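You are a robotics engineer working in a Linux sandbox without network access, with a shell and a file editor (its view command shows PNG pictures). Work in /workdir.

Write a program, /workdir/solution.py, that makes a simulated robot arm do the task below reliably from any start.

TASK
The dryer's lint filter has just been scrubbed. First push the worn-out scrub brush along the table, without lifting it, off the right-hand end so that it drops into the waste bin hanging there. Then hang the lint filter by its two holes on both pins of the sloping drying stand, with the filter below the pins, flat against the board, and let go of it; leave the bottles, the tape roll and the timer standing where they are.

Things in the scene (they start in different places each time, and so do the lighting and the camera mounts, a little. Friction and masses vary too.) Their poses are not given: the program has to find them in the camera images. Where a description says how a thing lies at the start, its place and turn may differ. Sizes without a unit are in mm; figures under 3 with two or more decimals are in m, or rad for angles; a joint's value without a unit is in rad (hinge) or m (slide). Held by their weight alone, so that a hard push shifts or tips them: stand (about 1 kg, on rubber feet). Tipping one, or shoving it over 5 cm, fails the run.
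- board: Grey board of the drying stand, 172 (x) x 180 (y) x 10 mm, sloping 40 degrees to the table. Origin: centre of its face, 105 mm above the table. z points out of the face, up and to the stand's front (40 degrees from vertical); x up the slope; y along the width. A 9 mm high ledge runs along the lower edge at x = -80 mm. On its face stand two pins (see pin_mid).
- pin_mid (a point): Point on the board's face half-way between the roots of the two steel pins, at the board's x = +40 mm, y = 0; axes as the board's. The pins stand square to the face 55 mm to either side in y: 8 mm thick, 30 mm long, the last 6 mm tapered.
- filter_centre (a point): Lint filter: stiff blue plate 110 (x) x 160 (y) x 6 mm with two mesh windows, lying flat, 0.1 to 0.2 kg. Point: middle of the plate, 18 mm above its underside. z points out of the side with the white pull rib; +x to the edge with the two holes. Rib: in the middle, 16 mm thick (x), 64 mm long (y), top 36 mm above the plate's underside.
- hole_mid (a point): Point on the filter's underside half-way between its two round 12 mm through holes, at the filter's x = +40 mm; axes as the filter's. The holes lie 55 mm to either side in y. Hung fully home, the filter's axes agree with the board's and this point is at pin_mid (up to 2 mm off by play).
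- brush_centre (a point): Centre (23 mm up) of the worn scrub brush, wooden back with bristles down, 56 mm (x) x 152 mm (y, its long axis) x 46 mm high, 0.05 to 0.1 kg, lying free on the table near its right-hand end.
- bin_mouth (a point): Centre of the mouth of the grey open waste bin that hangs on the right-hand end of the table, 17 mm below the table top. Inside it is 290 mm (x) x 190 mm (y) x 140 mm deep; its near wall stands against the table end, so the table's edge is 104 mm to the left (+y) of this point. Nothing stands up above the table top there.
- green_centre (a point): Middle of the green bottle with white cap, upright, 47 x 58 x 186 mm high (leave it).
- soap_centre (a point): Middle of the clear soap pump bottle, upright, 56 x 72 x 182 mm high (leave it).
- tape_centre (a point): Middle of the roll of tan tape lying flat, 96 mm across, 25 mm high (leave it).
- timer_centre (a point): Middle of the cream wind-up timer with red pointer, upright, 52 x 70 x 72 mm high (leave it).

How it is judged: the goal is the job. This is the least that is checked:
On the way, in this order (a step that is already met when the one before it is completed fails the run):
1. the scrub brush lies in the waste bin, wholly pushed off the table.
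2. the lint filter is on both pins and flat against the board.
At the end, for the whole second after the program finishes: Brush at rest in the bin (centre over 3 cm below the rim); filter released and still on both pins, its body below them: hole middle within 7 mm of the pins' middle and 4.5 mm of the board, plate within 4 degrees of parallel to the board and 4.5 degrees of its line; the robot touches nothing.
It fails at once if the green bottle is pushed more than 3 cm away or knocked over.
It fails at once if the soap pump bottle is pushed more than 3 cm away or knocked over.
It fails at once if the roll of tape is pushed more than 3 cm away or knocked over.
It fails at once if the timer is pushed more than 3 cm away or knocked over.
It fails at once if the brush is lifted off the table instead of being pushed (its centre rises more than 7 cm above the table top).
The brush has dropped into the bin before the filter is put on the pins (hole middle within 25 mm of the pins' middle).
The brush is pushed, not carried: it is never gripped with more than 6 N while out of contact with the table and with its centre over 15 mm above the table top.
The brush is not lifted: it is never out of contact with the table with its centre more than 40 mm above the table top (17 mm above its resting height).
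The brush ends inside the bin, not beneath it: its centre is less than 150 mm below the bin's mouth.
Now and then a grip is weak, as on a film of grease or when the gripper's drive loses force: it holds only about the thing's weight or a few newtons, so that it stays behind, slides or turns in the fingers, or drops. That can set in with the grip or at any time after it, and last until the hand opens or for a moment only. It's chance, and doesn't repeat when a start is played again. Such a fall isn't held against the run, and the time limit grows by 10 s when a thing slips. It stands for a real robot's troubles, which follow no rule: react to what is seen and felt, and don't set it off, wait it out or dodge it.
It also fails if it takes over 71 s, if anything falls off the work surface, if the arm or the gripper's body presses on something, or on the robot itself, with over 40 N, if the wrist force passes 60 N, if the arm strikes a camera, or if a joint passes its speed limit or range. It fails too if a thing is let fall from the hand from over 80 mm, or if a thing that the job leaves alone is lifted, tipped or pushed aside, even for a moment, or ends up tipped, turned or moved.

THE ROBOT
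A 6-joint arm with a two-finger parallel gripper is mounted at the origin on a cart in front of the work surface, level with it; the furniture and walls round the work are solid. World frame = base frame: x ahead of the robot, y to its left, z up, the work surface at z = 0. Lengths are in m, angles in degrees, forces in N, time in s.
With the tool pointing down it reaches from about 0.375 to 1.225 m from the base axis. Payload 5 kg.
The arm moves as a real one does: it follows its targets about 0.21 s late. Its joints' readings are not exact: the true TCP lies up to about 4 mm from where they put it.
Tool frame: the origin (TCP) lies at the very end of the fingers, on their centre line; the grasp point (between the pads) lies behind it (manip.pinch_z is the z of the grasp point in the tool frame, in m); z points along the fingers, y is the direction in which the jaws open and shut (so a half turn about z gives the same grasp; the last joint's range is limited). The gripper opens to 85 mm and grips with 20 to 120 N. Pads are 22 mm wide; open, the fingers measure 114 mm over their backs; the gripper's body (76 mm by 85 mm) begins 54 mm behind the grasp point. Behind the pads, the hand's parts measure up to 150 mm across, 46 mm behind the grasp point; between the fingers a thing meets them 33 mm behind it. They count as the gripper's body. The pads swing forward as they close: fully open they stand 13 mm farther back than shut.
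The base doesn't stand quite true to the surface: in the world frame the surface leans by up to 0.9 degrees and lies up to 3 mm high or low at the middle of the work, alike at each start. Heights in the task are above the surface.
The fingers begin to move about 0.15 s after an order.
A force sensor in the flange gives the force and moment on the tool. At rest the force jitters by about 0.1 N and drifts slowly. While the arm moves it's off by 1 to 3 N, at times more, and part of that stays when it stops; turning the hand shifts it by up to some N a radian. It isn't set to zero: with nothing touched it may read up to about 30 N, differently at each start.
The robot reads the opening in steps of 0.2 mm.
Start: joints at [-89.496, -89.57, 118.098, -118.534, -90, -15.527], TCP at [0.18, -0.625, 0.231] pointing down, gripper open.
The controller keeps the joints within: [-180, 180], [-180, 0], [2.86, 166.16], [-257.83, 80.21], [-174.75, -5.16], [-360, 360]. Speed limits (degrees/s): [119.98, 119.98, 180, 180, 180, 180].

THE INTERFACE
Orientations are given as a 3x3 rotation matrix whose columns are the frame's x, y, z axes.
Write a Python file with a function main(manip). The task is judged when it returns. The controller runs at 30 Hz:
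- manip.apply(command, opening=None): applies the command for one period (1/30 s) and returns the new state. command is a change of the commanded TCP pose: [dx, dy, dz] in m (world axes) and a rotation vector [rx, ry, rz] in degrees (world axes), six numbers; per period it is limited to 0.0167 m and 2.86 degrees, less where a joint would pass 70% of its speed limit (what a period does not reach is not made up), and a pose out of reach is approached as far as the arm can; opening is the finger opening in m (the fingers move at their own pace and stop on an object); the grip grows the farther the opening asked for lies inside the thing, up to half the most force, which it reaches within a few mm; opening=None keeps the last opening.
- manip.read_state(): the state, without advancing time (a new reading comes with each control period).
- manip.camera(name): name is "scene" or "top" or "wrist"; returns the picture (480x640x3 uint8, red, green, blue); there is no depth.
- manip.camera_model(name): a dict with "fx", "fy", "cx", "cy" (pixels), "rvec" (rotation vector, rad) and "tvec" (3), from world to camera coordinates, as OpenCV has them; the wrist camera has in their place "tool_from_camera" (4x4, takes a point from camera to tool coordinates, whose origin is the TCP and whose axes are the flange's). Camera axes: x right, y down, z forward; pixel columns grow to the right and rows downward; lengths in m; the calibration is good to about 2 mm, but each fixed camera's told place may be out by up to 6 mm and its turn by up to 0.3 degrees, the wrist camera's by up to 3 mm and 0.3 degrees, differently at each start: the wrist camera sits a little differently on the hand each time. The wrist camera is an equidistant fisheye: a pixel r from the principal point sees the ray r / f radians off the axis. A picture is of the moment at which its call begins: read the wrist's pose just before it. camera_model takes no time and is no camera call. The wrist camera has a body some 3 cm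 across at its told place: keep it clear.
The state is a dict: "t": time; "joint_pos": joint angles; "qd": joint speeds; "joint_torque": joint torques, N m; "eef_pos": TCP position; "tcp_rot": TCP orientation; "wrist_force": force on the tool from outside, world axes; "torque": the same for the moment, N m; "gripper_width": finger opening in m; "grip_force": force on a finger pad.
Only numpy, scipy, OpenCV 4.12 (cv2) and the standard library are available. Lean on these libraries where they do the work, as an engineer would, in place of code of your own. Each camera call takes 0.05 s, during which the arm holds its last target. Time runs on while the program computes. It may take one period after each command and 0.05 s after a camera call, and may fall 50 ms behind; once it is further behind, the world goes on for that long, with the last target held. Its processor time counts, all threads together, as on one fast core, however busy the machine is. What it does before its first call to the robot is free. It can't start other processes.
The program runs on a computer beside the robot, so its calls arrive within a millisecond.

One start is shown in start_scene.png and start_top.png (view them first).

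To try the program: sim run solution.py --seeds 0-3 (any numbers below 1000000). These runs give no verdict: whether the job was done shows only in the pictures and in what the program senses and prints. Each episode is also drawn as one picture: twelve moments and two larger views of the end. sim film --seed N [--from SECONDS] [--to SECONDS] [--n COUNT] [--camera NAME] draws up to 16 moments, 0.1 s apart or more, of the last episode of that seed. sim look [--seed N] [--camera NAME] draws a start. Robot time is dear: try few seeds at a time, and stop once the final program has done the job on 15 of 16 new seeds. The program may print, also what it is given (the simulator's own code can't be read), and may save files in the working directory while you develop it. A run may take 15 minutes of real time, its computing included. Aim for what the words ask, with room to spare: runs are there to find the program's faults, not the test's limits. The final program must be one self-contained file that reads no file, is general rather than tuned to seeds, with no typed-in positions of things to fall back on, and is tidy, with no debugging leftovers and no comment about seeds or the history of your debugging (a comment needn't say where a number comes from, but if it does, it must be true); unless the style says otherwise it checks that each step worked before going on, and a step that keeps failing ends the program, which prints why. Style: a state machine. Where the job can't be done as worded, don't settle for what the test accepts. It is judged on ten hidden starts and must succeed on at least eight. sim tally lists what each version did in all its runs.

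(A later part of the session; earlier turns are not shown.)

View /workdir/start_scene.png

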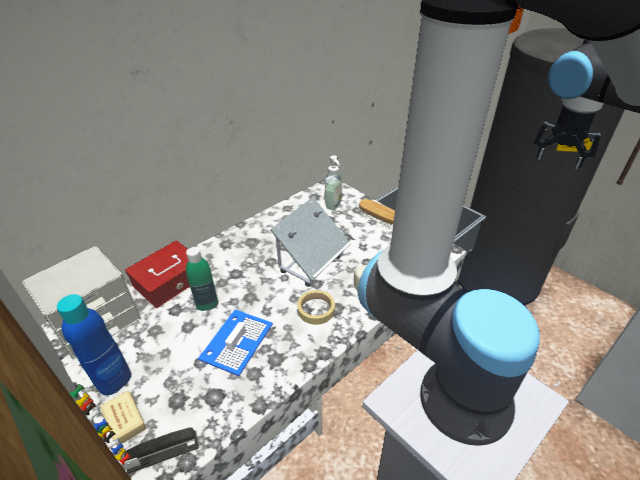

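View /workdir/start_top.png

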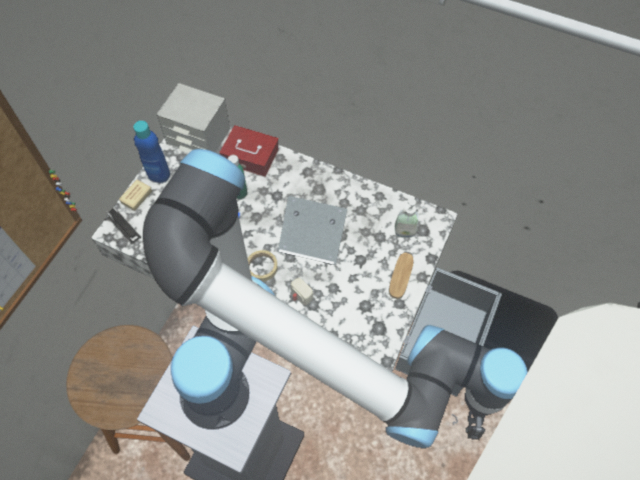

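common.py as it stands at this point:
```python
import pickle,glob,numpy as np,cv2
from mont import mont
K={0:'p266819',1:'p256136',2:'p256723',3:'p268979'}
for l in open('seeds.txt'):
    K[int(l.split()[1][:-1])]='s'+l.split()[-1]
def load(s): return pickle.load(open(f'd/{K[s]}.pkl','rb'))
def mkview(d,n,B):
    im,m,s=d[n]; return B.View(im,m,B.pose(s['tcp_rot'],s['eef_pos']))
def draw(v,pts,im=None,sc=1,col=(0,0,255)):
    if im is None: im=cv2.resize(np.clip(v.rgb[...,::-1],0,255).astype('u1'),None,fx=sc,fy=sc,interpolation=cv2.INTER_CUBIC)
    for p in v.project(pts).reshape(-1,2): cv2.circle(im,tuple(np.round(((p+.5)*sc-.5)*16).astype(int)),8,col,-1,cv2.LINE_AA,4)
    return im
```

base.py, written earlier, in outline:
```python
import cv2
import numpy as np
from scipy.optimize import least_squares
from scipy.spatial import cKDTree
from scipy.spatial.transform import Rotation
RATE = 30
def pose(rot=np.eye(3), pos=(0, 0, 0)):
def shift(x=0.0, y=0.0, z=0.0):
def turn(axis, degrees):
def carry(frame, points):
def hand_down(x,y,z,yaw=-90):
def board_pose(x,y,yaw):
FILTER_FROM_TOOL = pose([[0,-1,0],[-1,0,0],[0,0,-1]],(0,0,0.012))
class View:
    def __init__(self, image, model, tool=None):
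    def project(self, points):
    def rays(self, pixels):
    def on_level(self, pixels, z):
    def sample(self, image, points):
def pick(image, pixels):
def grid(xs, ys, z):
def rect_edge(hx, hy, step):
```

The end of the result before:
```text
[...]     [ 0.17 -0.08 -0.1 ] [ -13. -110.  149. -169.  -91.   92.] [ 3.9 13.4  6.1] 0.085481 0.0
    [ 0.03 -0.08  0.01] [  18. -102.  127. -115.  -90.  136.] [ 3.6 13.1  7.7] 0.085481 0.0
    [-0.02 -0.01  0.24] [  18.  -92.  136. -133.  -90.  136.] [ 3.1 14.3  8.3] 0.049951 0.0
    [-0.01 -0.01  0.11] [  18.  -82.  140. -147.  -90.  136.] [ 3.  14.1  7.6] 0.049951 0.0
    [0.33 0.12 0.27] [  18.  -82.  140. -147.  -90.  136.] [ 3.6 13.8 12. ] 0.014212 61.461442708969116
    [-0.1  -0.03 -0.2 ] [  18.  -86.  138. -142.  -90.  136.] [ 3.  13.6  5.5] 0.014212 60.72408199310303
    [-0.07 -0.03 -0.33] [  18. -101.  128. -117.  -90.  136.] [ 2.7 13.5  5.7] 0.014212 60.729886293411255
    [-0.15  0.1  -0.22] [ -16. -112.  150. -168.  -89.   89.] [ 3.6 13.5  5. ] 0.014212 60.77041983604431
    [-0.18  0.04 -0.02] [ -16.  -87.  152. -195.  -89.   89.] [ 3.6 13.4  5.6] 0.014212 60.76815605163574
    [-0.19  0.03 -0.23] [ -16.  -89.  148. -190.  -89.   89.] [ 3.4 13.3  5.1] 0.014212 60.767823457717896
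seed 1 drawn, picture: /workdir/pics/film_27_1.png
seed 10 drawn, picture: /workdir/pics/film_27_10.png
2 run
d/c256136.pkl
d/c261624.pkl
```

```bash
cd /workdir; python3 -c "
from common import *
L=pickle.load(open('d/c256136.pkl','rb'))[0]
cv2.imwrite('m1.png',mont([d['wrist'][0][...,::-1] for d in L[1:]],3))
L=pickle.load(open('d/c261624.pkl','rb'))[0]
cv2.imwrite('m2.png',mont([cv2.resize(L[i]['wrist'][0][...,::-1],None,fx=1.5,fy=1.5,interpolation=2) for i in (1,2,8,10)],2))
"
```

View /workdir/m1.png

View /workdir/m2.png

View /workdir/pics/film_27_1.png

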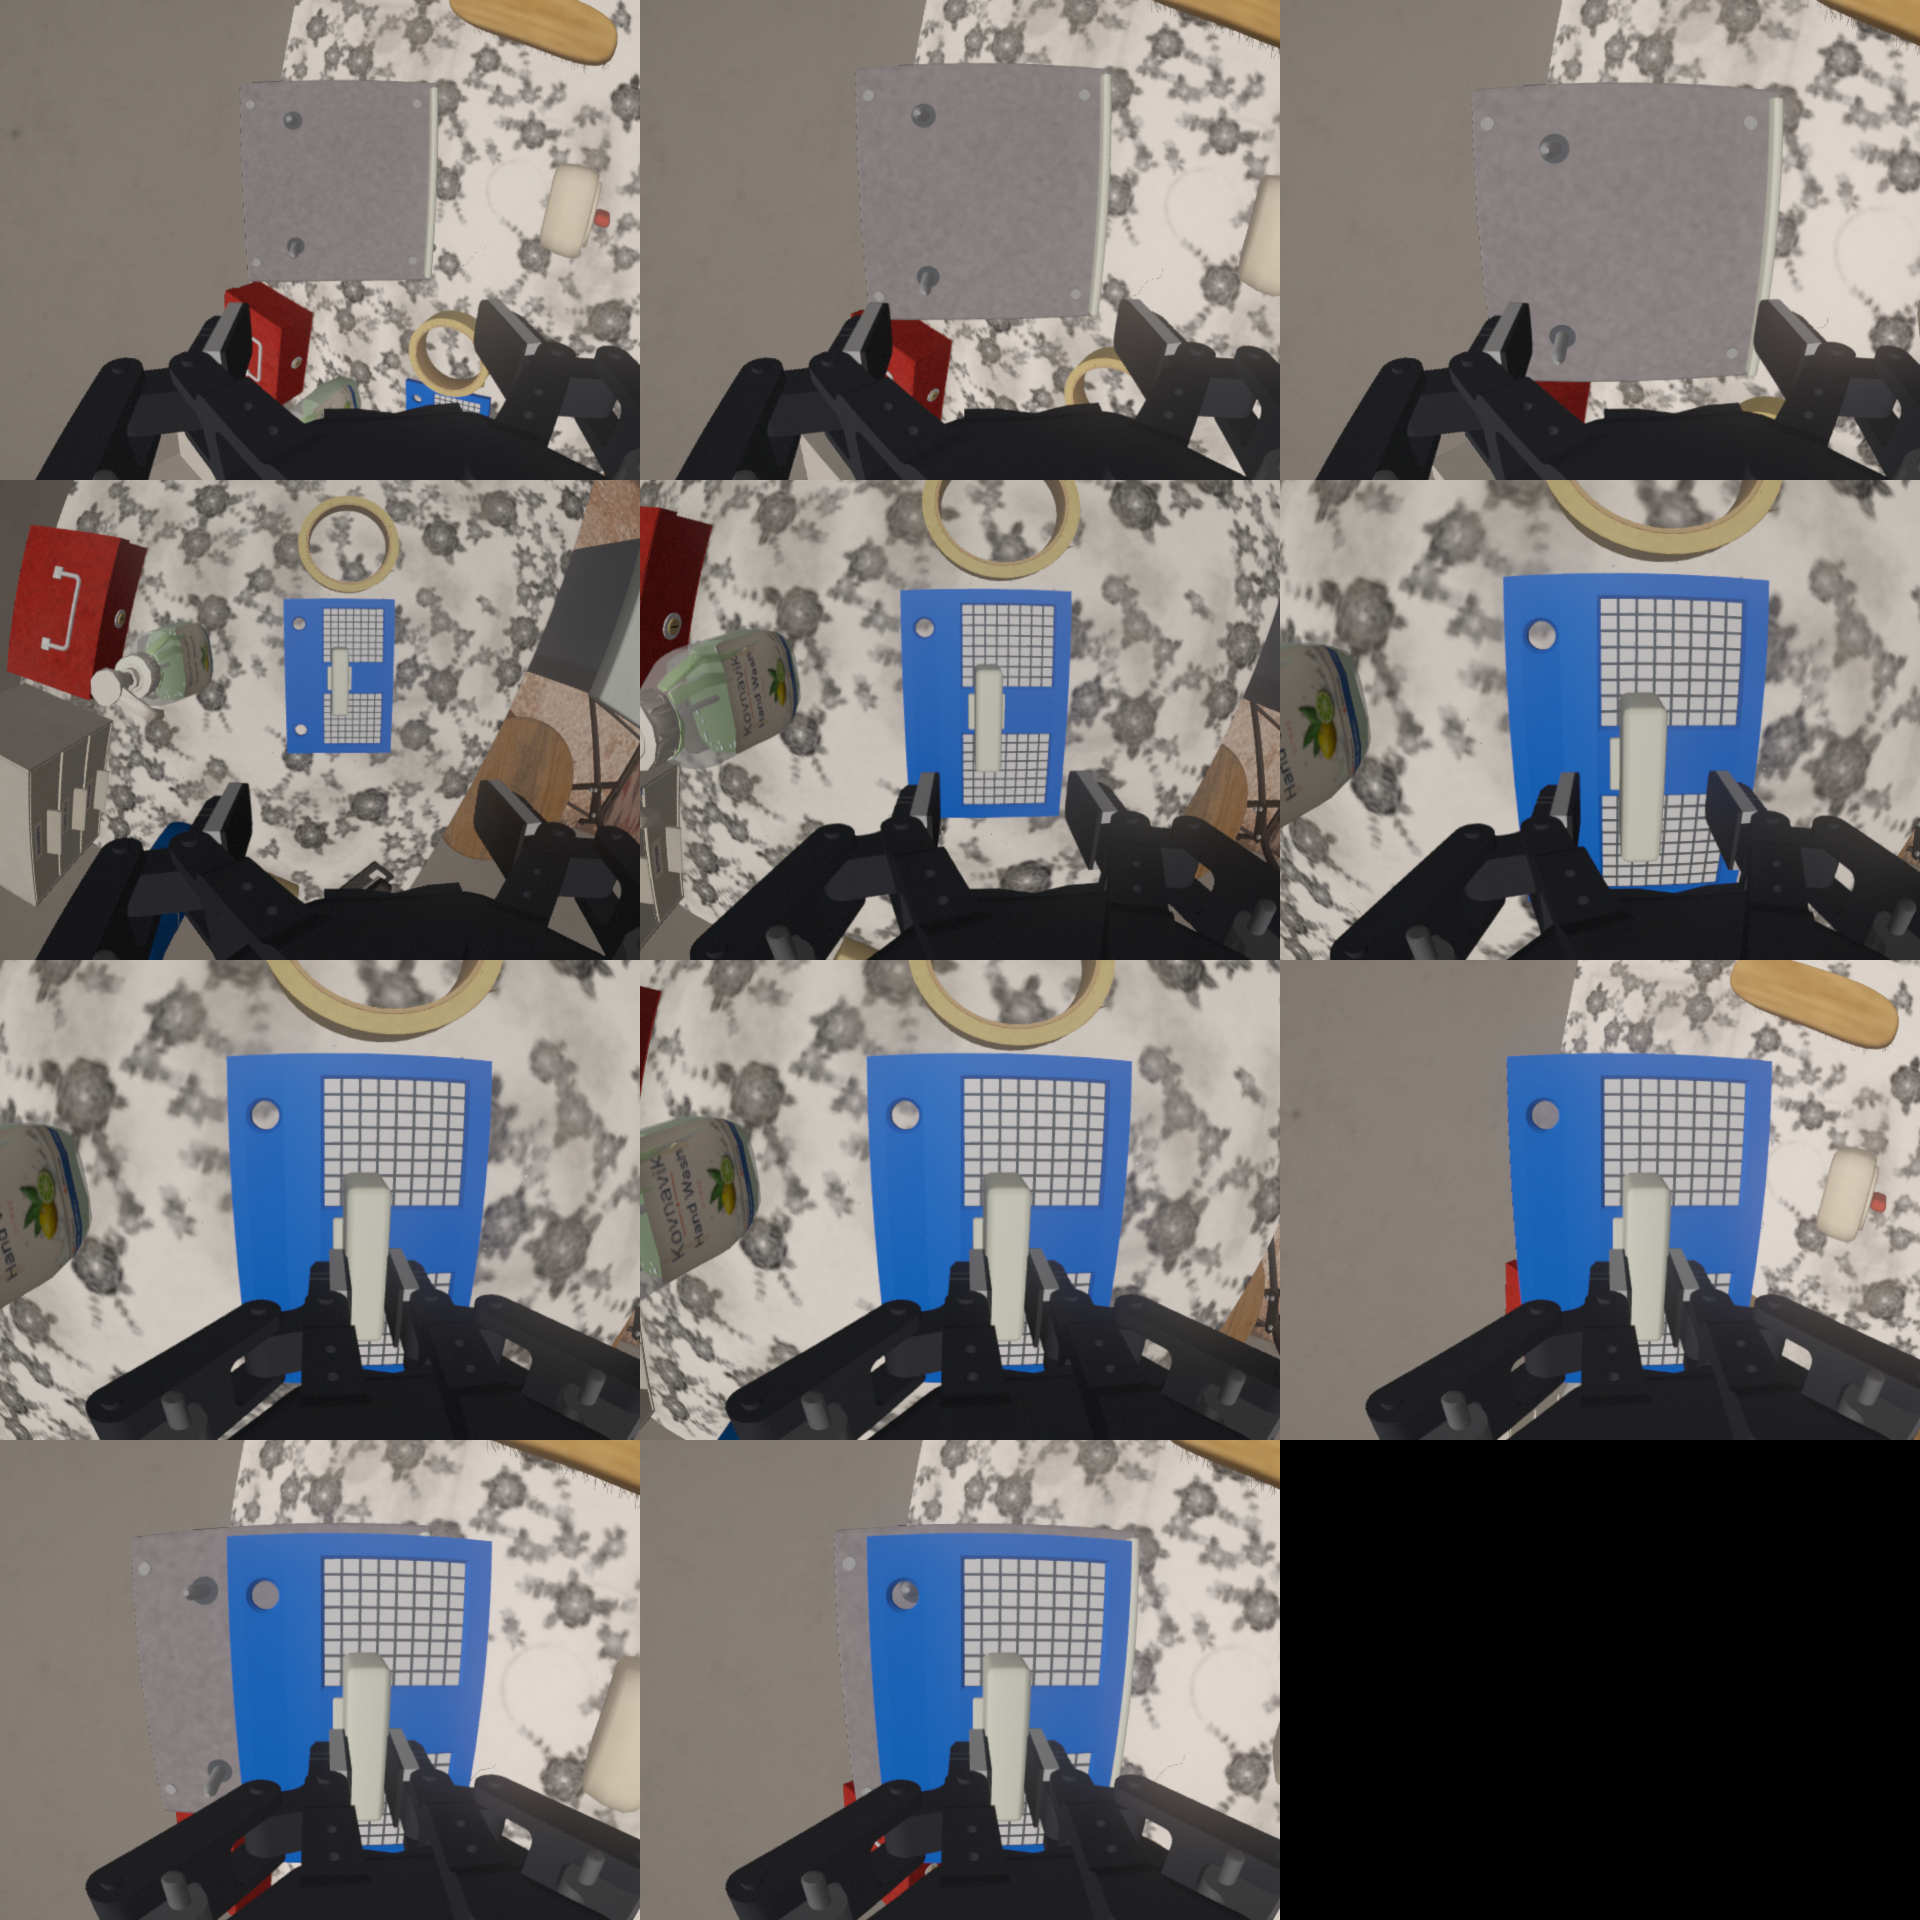

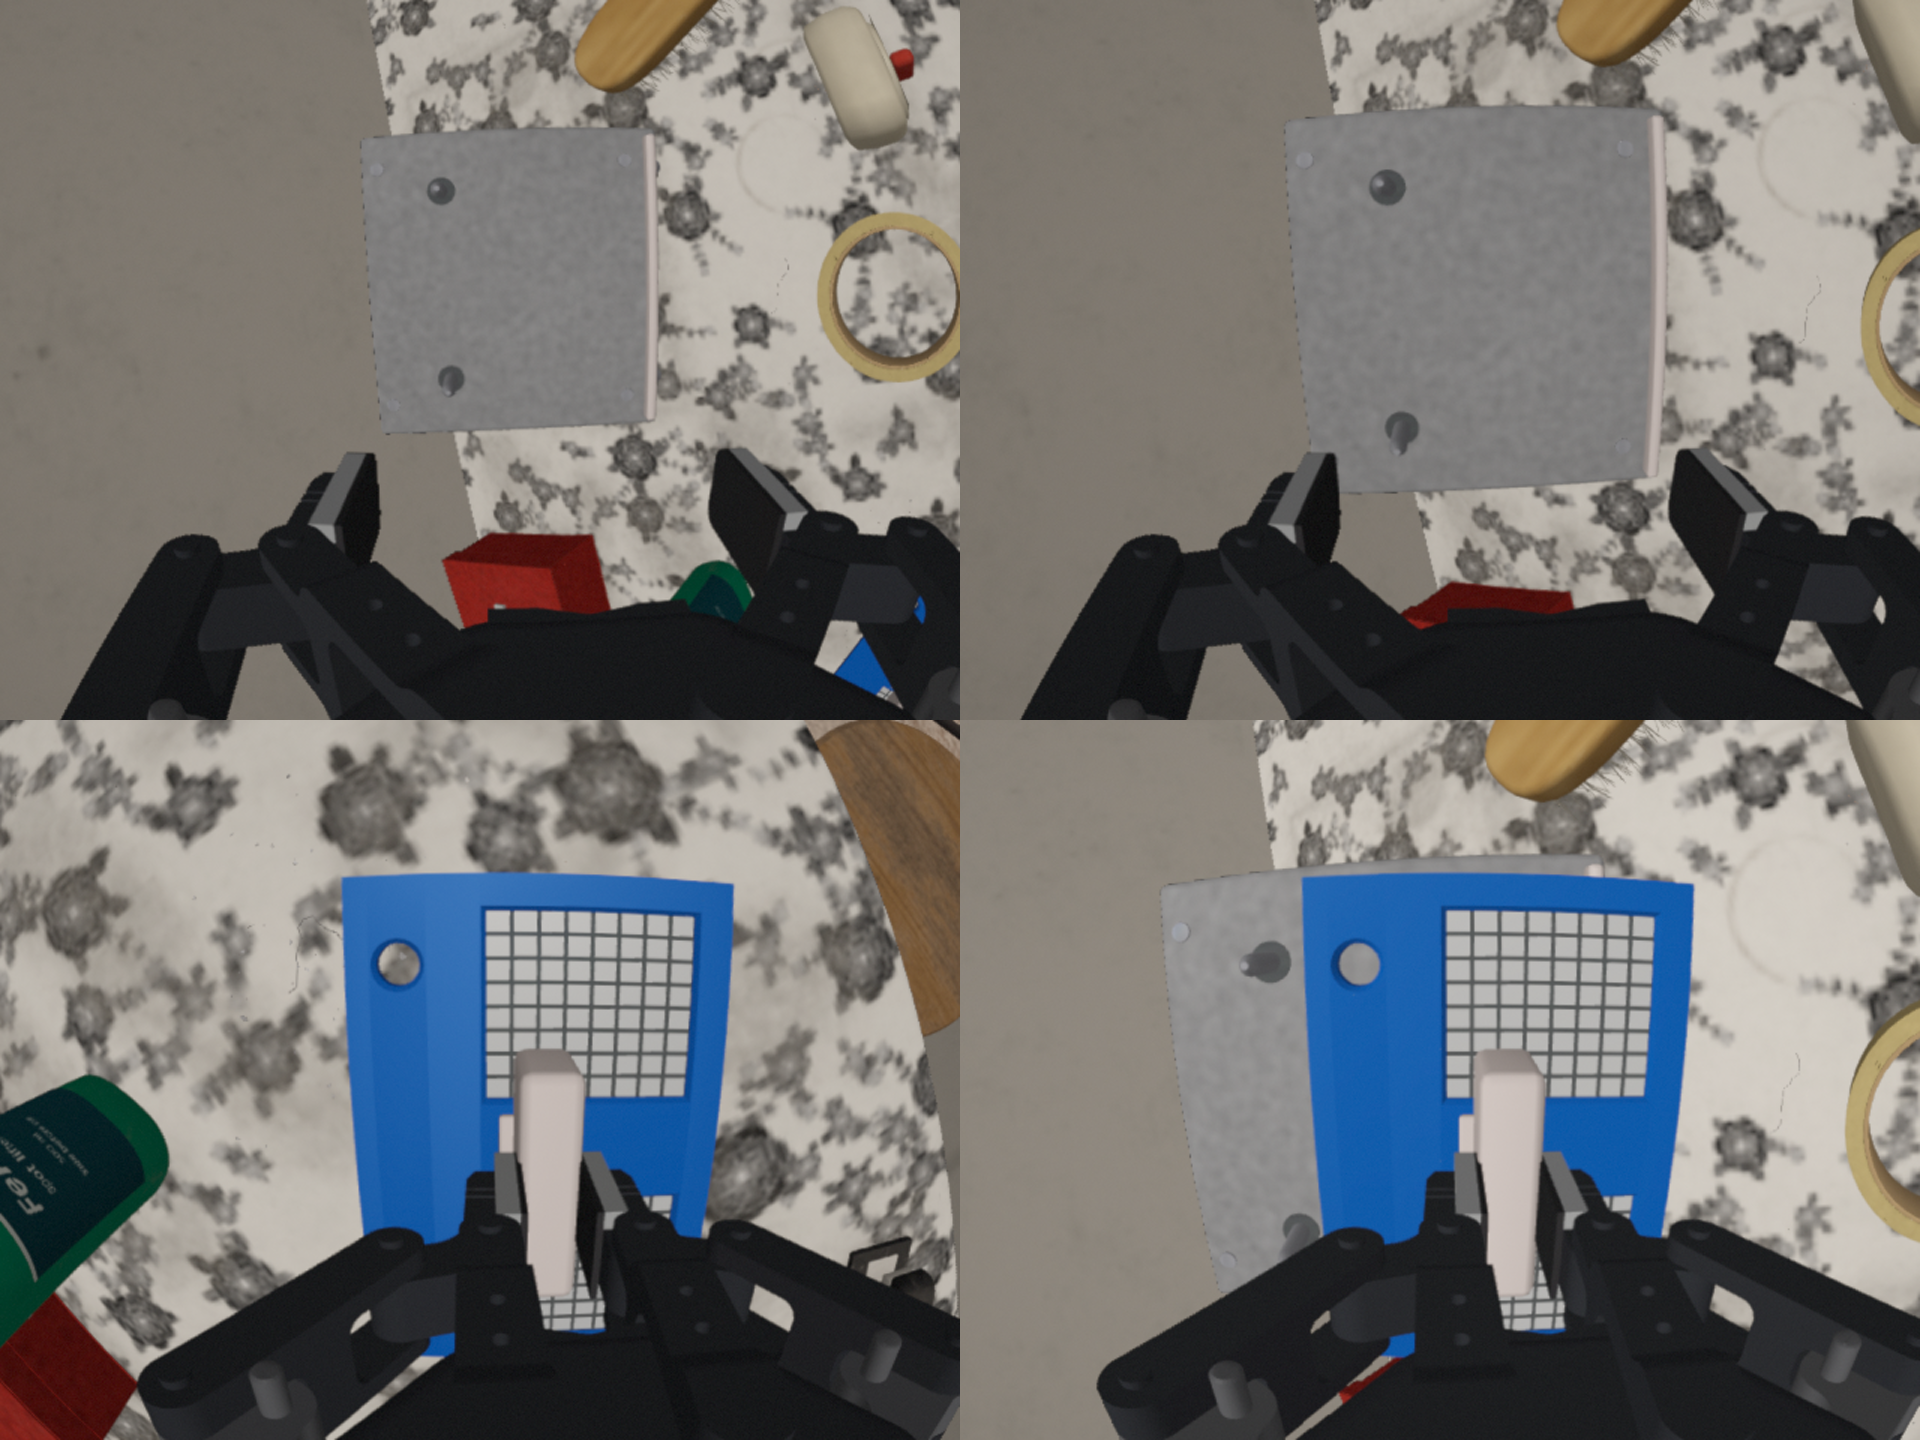

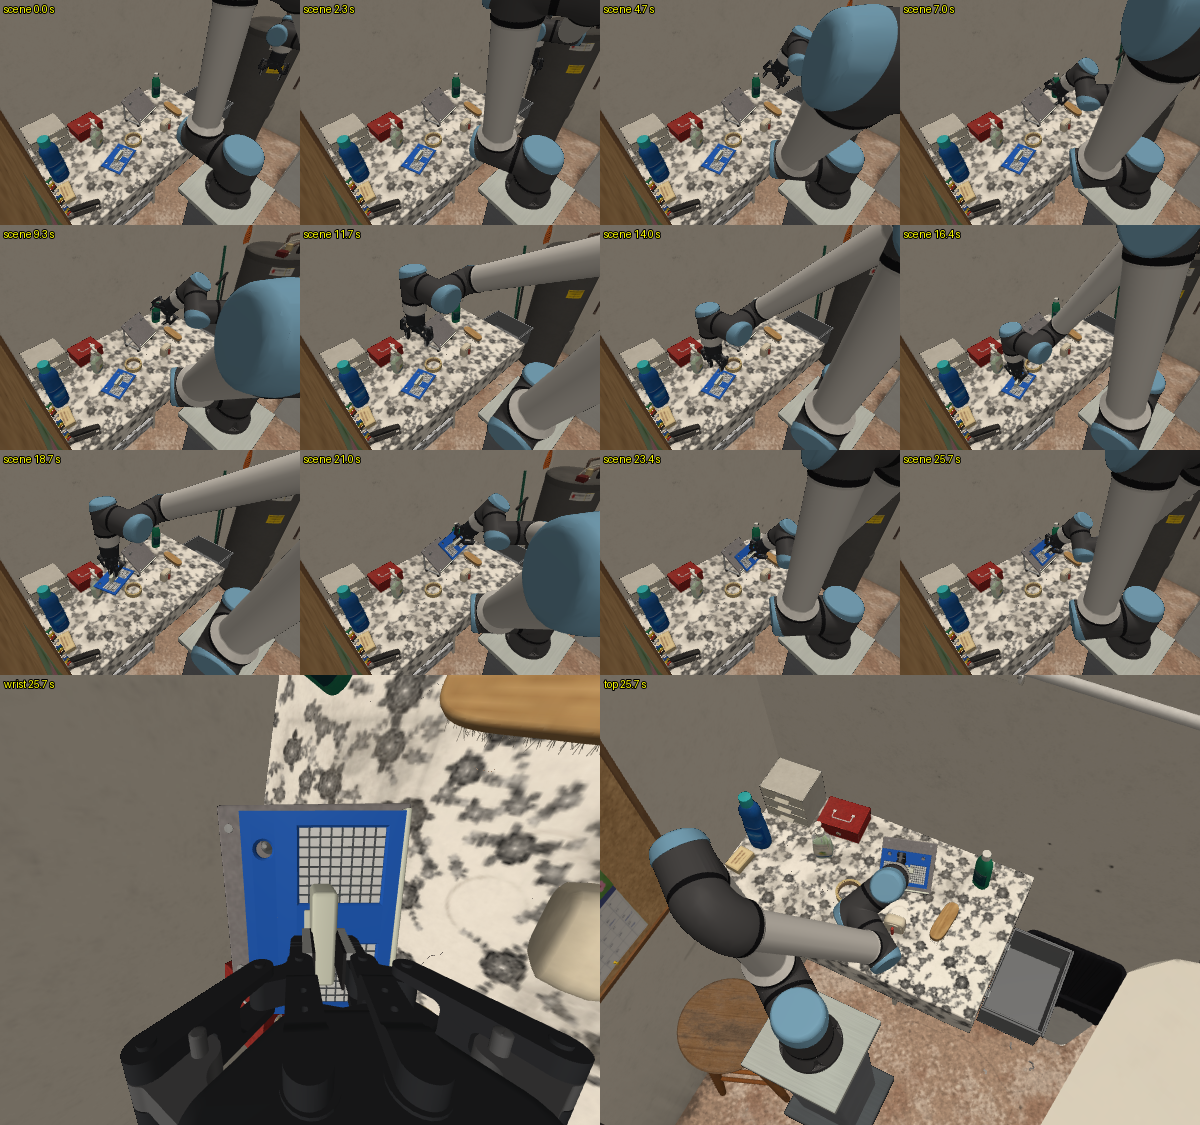

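```bash
cd /workdir; cat > kin.py <<'E'
from base import *
D=[.1807,0,0,.17415,.11985,.11655];A=[0,-.6127,-.57155,0,0,0];AL=[90,0,0,90,-90,0]
def fk(q):
    T=turn('z',180);o=[T]
    for i in range(6):
        T=T@turn('z',q[i])@shift(A[i],0,D[i])@turn('x',AL[i]);o.append(T)
    return o
q0=[-89.496, -89.57, 118.098, -118.534, -90, -15.527]
T0=pose([[ 2.76172831e-01, -9.61107990e-01,0],[-9.61107986e-01, -2.76172829e-01,0],[0,0,-1]],[ 0.17949602, -0.62473527,  0.23133865])
TOOL=inv(fk(q0)[-1])@T0
def ik(T,q=[-20,-100,145,-170,-80,70]):
    def r(q):
        E=inv(T)@fk(q)[-1]@TOOL
        return np.r_[E[:3,3],Rotation.from_matrix(E[:3,:3]).as_rotvec()*.3]
    s=least_squares(r,q); return s.x,s.cost
if __name__=='__main__':
    print(np.round(TOOL,4))
    for x in (.53,.56,.62):
      for y,yaw in ((.06,18),(-.1,18),(0,0),(.06,-18),(-.1,-18)):
        for off in ((0,0,0),(0,0,.05),(-.035,0,.045),(0,.02,.10),(.05,.02,.10)):
            q,c=ik(board_pose(x,y,yaw)@shift(*off)@FILTER_FROM_TOOL); f=fk(q)
            # wrist-1 centre to upper-arm axis
            a,b=f[1][:3,3],f[2][:3,3]; w=f[3][:3,3]; u=(b-a)/np.linalg.norm(b-a)
            print(x,y,yaw,off,np.round(q),'%.0e'%c,round(np.linalg.norm(np.cross(w-a,u)),3),np.round(w,2))
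E
python3 kin.py
cat > t3.py <<'E'
from common import *
import base as B
L,Bd,F=pickle.load(open('d/c261624.pkl','rb'))
def rect(v,T,h,res=.00025):
    G=B.grid(np.arange(h,-h,-res),np.arange(h,-h,-res),0)
    return v.sample(v.rgb,B.carry(T,G))[...,::-1].astype('u1')
cv2.imwrite('m1.png',mont([rect(mkview(L[3],'wrist',B),Bd,.11),rect(mkview(L[5],'wrist',B),F@B.shift(z=.006),.11)],2))
E
python3 t3.py
```

View /workdir/m1.png

```text
[[-0.000e+00  1.000e+00 -0.000e+00  1.000e-04]
 [-1.000e+00 -0.000e+00  1.000e-04  4.000e-04]
 [ 1.000e-04  0.000e+00  1.000e+00  1.725e-01]
 [ 0.000e+00  0.000e+00  0.000e+00  1.000e+00]]
0.53 0.06 18 (0, 0, 0) [ -30.  -95.  159. -183.  -61.   49.] 4e-21 0.203 [ 0.17 -0.1   0.28]
0.53 0.06 18 (0, 0, 0.05) [ -35. -111.  160. -166.  -59.   44.] 1e-18 0.195 [ 0.13 -0.09  0.32]
0.53 0.06 18 (-0.035, 0, 0.045) [ -40. -111.  164. -167.  -57.   39.] 7e-16 0.161 [ 0.1  -0.08  0.3 ]
0.53 0.06 18 (0, 0.02, 0.1) [ -39. -128.  160. -146.  -57.   40.] 7e-15 0.197 [ 0.08 -0.07  0.36]
0.53 0.06 18 (0.05, 0.02, 0.1) [ -32. -121.  155. -152.  -61.   48.] 1e-18 0.242 [ 0.13 -0.08  0.39]
0.53 -0.1 18 (0, 0, 0) [ -52.  -97.  155. -164.  -53.   25.] 3e-13 0.238 [ 0.14 -0.18  0.3 ]
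0.53 -0.1 18 (0, 0, 0.05) [ -57. -109.  155. -148.  -52.   19.] 1e-19 0.241 [ 0.11 -0.17  0.35]
0.53 -0.1 18 (-0.035, 0, 0.045) [ -62. -109.  158. -147.  -51.   13.] 1e-15 0.216 [ 0.08 -0.16  0.33]
0.53 -0.1 18 (0, 0.02, 0.1) [ -63. -123.  155. -129.  -51.   12.] 1e-14 0.245 [ 0.07 -0.14  0.4 ]
0.53 -0.1 18 (0.05, 0.02, 0.1) [ -55. -120.  151. -135.  -52.   21.] 5e-21 0.278 [ 0.11 -0.15  0.42]
0.53 0 0 (0, 0, 0) [ -31.  -93.  160. -193.  -71.   65.] 8e-22 0.195 [ 0.16 -0.1   0.27]
0.53 0 0 (0, 0, 0.05) [ -35. -108.  161. -177.  -68.   62.] 5e-24 0.183 [ 0.12 -0.09  0.31]
0.53 0 0 (-0.035, 0, 0.045) [ -38. -108.  165. -181.  -66.   59.] 5e-20 0.145 [ 0.09 -0.07  0.28]
0.53 0 0 (0, 0.02, 0.1) [ -36. -125.  161. -161.  -68.   61.] 5e-19 0.185 [ 0.09 -0.06  0.34]
0.53 0 0 (0.05, 0.02, 0.1) [ -30. -119.  156. -163.  -71.   66.] 4e-23 0.234 [ 0.14 -0.08  0.37]
0.53 0.06 -18 (0, 0, 0) [  -9.  -88.  157. -199.  -96.   97.] 1e-17 0.226 [ 0.23 -0.04  0.26]
0.53 0.06 -18 (0, 0, 0.05) [  -8.  -99.  158. -188.  -96.   97.] 3e-20 0.217 [ 0.2  -0.03  0.3 ]
0.53 0.06 -18 (-0.035, 0, 0.045) [  -8.  -96.  161. -195.  -97.   98.] 3e-17 0.188 [ 0.18 -0.02  0.27]
0.53 0.06 -18 (0, 0.02, 0.1) [  -3. -108.  156. -177.  -99.  101.] 8e-19 0.228 [ 0.19 -0.01  0.34]
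0.53 0.06 -18 (0.05, 0.02, 0.1) [  -5. -108.  152. -173.  -98.  100.] 8e-21 0.269 [ 0.22 -0.02  0.37]
0.53 -0.1 -18 (0, 0, 0) [ -37.  -90.  159. -197.  -78.   75.] 4e-18 0.208 [ 0.17 -0.12  0.26]
0.53 -0.1 -18 (0, 0, 0.05) [ -39. -104.  160. -184.  -77.   74.] 5e-20 0.194 [ 0.13 -0.11  0.3 ]
0.53 -0.1 -18 (-0.035, 0, 0.045) [ -41. -102.  164. -190.  -76.   72.] 1e-17 0.158 [ 0.11 -0.09  0.27]
0.53 -0.1 -18 (0, 0.02, 0.1) [ -37. -117.  160. -171.  -78.   75.] 3e-19 0.196 [ 0.11 -0.08  0.34]
0.53 -0.1 -18 (0.05, 0.02, 0.1) [ -34. -114.  155. -169.  -80.   77.] 7e-22 0.245 [ 0.15 -0.1   0.37]
0.56 0.06 18 (0, 0, 0) [ -28.  -91.  156. -185.  -63.   52.] 9e-22 0.232 [ 0.2  -0.11  0.28]
0.56 0.06 18 (0, 0, 0.05) [ -32. -104.  157. -172.  -61.   48.] 5e-21 0.22 [ 0.16 -0.1   0.32]
0.56 0.06 18 (-0.035, 0, 0.045) [ -36. -103.  161. -174.  -59.   44.] 3e-18 0.187 [ 0.13 -0.1   0.29]
0.56 0.06 18 (0, 0.02, 0.1) [ -35. -119.  158. -156.  -59.   45.] 5e-18 0.215 [ 0.12 -0.08  0.36]
0.56 0.06 18 (0.05, 0.02, 0.1) [ -28. -115.  153. -158.  -62.   51.] 7e-22 0.262 [ 0.17 -0.09  0.38]
0.56 -0.1 18 (0, 0, 0) [ -48.  -93.  153. -169.  -54.   30.] 6e-16 0.261 [ 0.17 -0.19  0.3 ]
0.56 -0.1 18 (0, 0, 0.05) [ -53. -104.  153. -155.  -53.   24.] 7e-13 0.26 [ 0.14 -0.18  0.34]
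0.56 -0.1 18 (-0.035, 0, 0.045) [ -57. -103.  156. -155.  -52.   19.] 2e-20 0.234 [ 0.11 -0.17  0.32]
0.56 -0.1 18 (0, 0.02, 0.1) [ -58. -117.  153. -138.  -52.   19.] 2e-19 0.257 [ 0.1  -0.16  0.39]
0.56 -0.1 18 (0.05, 0.02, 0.1) [ -51. -114.  149. -142.  -53.   27.] 2e-13 0.292 [ 0.14 -0.17  0.41]
0.56 0 0 (0, 0, 0) [ -28.  -89.  157. -194.  -72.   67.] 9e-22 0.225 [ 0.2  -0.11  0.26]
0.56 0 0 (0, 0, 0.05) [ -31. -102.  158. -182.  -70.   65.] 1e-13 0.21 [ 0.16 -0.1   0.3 ]
0.56 0 0 (-0.035, 0, 0.045) [ -34. -100.  162. -187.  -69.   63.] 4e-21 0.174 [ 0.13 -0.09  0.28]
0.56 0 0 (0, 0.02, 0.1) [ -31. -116.  159. -169.  -70.   65.] 5e-13 0.206 [ 0.13 -0.08  0.34]
0.56 0 0 (0.05, 0.02, 0.1) [ -27. -113.  153. -167.  -73.   68.] 6e-15 0.256 [ 0.18 -0.09  0.37]
0.56 0.06 -18 (0, 0, 0) [  -9.  -85.  154. -198.  -96.   97.] 7e-19 0.254 [ 0.26 -0.04  0.26]
0.56 0.06 -18 (0, 0, 0.05) [  -8.  -95.  155. -189.  -97.   98.] 1e-20 0.242 [ 0.23 -0.03  0.3 ]
0.56 0.06 -18 (-0.035, 0, 0.045) [  -7.  -92.  158. -195.  -97.   99.] 1e-17 0.215 [ 0.21 -0.03  0.27]
0.56 0.06 -18 (0, 0.02, 0.1) [  -3. -104.  154. -179. -100.  102.] 1e-19 0.251 [ 0.22 -0.01  0.34]
0.56 0.06 -18 (0.05, 0.02, 0.1) [  -5. -104.  149. -174.  -99.  100.] 7e-22 0.29 [ 0.25 -0.02  0.37]
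0.56 -0.1 -18 (0, 0, 0) [ -34.  -87.  155. -198.  -80.   78.] 1e-18 0.238 [ 0.2  -0.13  0.26]
0.56 -0.1 -18 (0, 0, 0.05) [ -35.  -99.  157. -187.  -79.   77.] 1e-22 0.222 [ 0.17 -0.12  0.3 ]
0.56 -0.1 -18 (-0.035, 0, 0.045) [ -37.  -96.  161. -193.  -78.   75.] 9e-20 0.188 [ 0.14 -0.11  0.27]
0.56 -0.1 -18 (0, 0.02, 0.1) [ -33. -110.  157. -176.  -80.   78.] 9e-23 0.22 [ 0.15 -0.1   0.34]
0.56 -0.1 -18 (0.05, 0.02, 0.1) [ -31. -109.  152. -173.  -81.   80.] 5e-14 0.268 [ 0.19 -0.11  0.37]
0.62 0.06 18 (0, 0, 0) [ -24.  -85.  150. -187.  -65.   56.] 1e-22 0.288 [ 0.27 -0.12  0.27]
0.62 0.06 18 (0, 0, 0.05) [ -27.  -95.  151. -178.  -63.   53.] 2e-14 0.273 [ 0.23 -0.12  0.31]
0.62 0.06 18 (-0.035, 0, 0.045) [ -30.  -93.  155. -181.  -62.   50.] 2e-23 0.243 [ 0.21 -0.12  0.29]
0.62 0.06 18 (0, 0.02, 0.1) [ -28. -106.  153. -167.  -62.   51.] 4e-13 0.26 [ 0.19 -0.11  0.35]
0.62 0.06 18 (0.05, 0.02, 0.1) [ -24. -104.  148. -166.  -65.   55.] 3e-15 0.305 [ 0.24 -0.11  0.38]
0.62 -0.1 18 (0, 0, 0) [ -42.  -86.  147. -174.  -56.   37.] 3e-19 0.311 [ 0.24 -0.21  0.29]
0.62 -0.1 18 (0, 0, 0.05) [ -46.  -95.  148. -164.  -55.   32.] 7e-18 0.303 [ 0.2  -0.21  0.33]
0.62 -0.1 18 (-0.035, 0, 0.045) [ -49.  -93.  151. -165.  -54.   29.] 3e-16 0.278 [ 0.18 -0.2   0.31]
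0.62 -0.1 18 (0, 0.02, 0.1) [ -49. -105.  149. -152.  -54.   29.] 6e-15 0.292 [ 0.16 -0.19  0.38]
0.62 -0.1 18 (0.05, 0.02, 0.1) [ -44. -104.  145. -152.  -55.   35.] 3e-18 0.328 [ 0.2 -0.2  0.4]
0.62 0 0 (0, 0, 0) [ -24.  -83.  150. -195.  -75.   71.] 4e-23 0.283 [ 0.27 -0.12  0.26]
0.62 0 0 (0, 0, 0.05) [ -26.  -93.  152. -186.  -73.   69.] 1e-14 0.265 [ 0.23 -0.11  0.3 ]
0.62 0 0 (-0.035, 0, 0.045) [ -28.  -91.  156. -191.  -72.   68.] 1e-23 0.233 [ 0.2  -0.11  0.28]
0.62 0 0 (0, 0.02, 0.1) [ -26. -104.  154. -177.  -74.   70.] 3e-18 0.254 [ 0.2  -0.1   0.34]
0.62 0 0 (0.05, 0.02, 0.1) [ -23. -103.  148. -173.  -76.   72.] 5e-13 0.302 [ 0.25 -0.1   0.37]
0.62 0.06 -18 (0, 0, 0) [  -7.  -81.  147. -196.  -97.   98.] 1e-23 0.307 [ 0.32 -0.04  0.26]
0.62 0.06 -18 (0, 0, 0.05) [  -6.  -89.  149. -190.  -97.   99.] 2e-23 0.294 [ 0.29 -0.03  0.3 ]
0.62 0.06 -18 (-0.035, 0, 0.045) [  -6.  -86.  152. -195.  -98.   99.] 8e-20 0.268 [ 0.27 -0.03  0.27]
0.62 0.06 -18 (0, 0.02, 0.1) [  -2.  -96.  149. -181. -100.  102.] 6e-22 0.296 [ 0.28 -0.01  0.34]
0.62 0.06 -18 (0.05, 0.02, 0.1) [  -4.  -97.  144. -176.  -99.  101.] 2e-24 0.334 [ 0.31 -0.02  0.37]
0.62 -0.1 -18 (0, 0, 0) [ -29.  -82.  149. -197.  -83.   82.] 3e-21 0.294 [ 0.27 -0.15  0.26]
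0.62 -0.1 -18 (0, 0, 0.05) [ -30.  -91.  151. -189.  -83.   81.] 2e-23 0.277 [ 0.24 -0.14  0.3 ]
0.62 -0.1 -18 (-0.035, 0, 0.045) [ -30.  -89.  154. -195.  -82.   80.] 3e-20 0.247 [ 0.21 -0.13  0.27]
0.62 -0.1 -18 (0, 0.02, 0.1) [ -27. -100.  152. -181.  -84.   83.] 2e-15 0.27 [ 0.22 -0.11  0.34]
0.62 -0.1 -18 (0.05, 0.02, 0.1) [ -26. -100.  147. -176.  -85.   83.] 5e-16 0.315 [ 0.26 -0.13  0.37]
```

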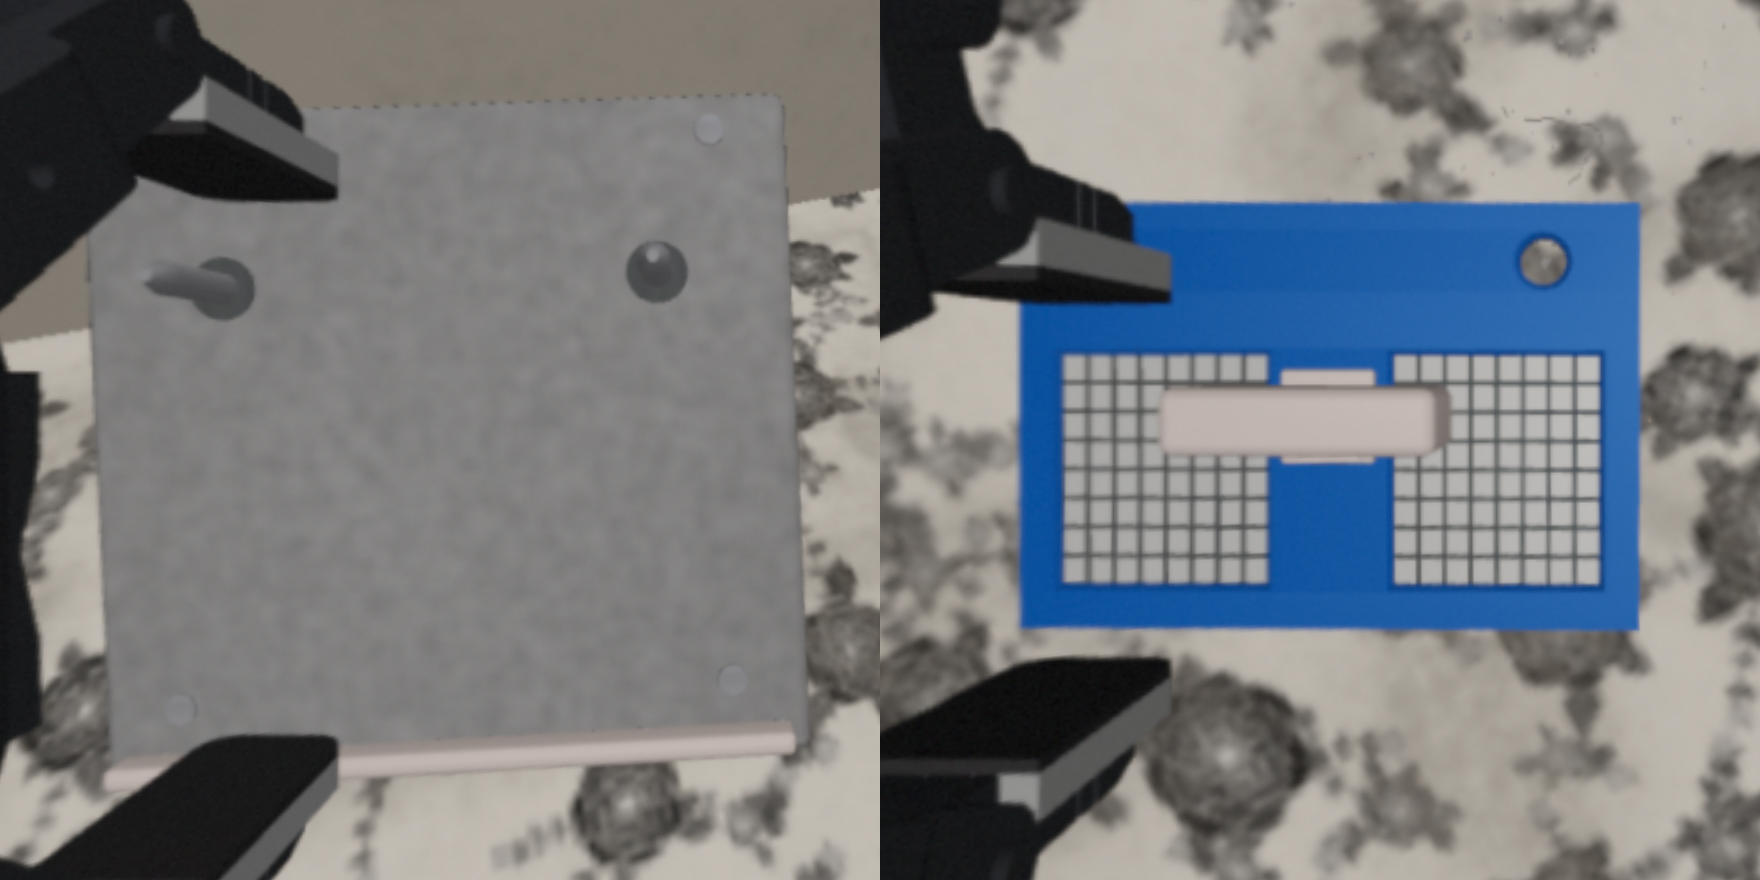

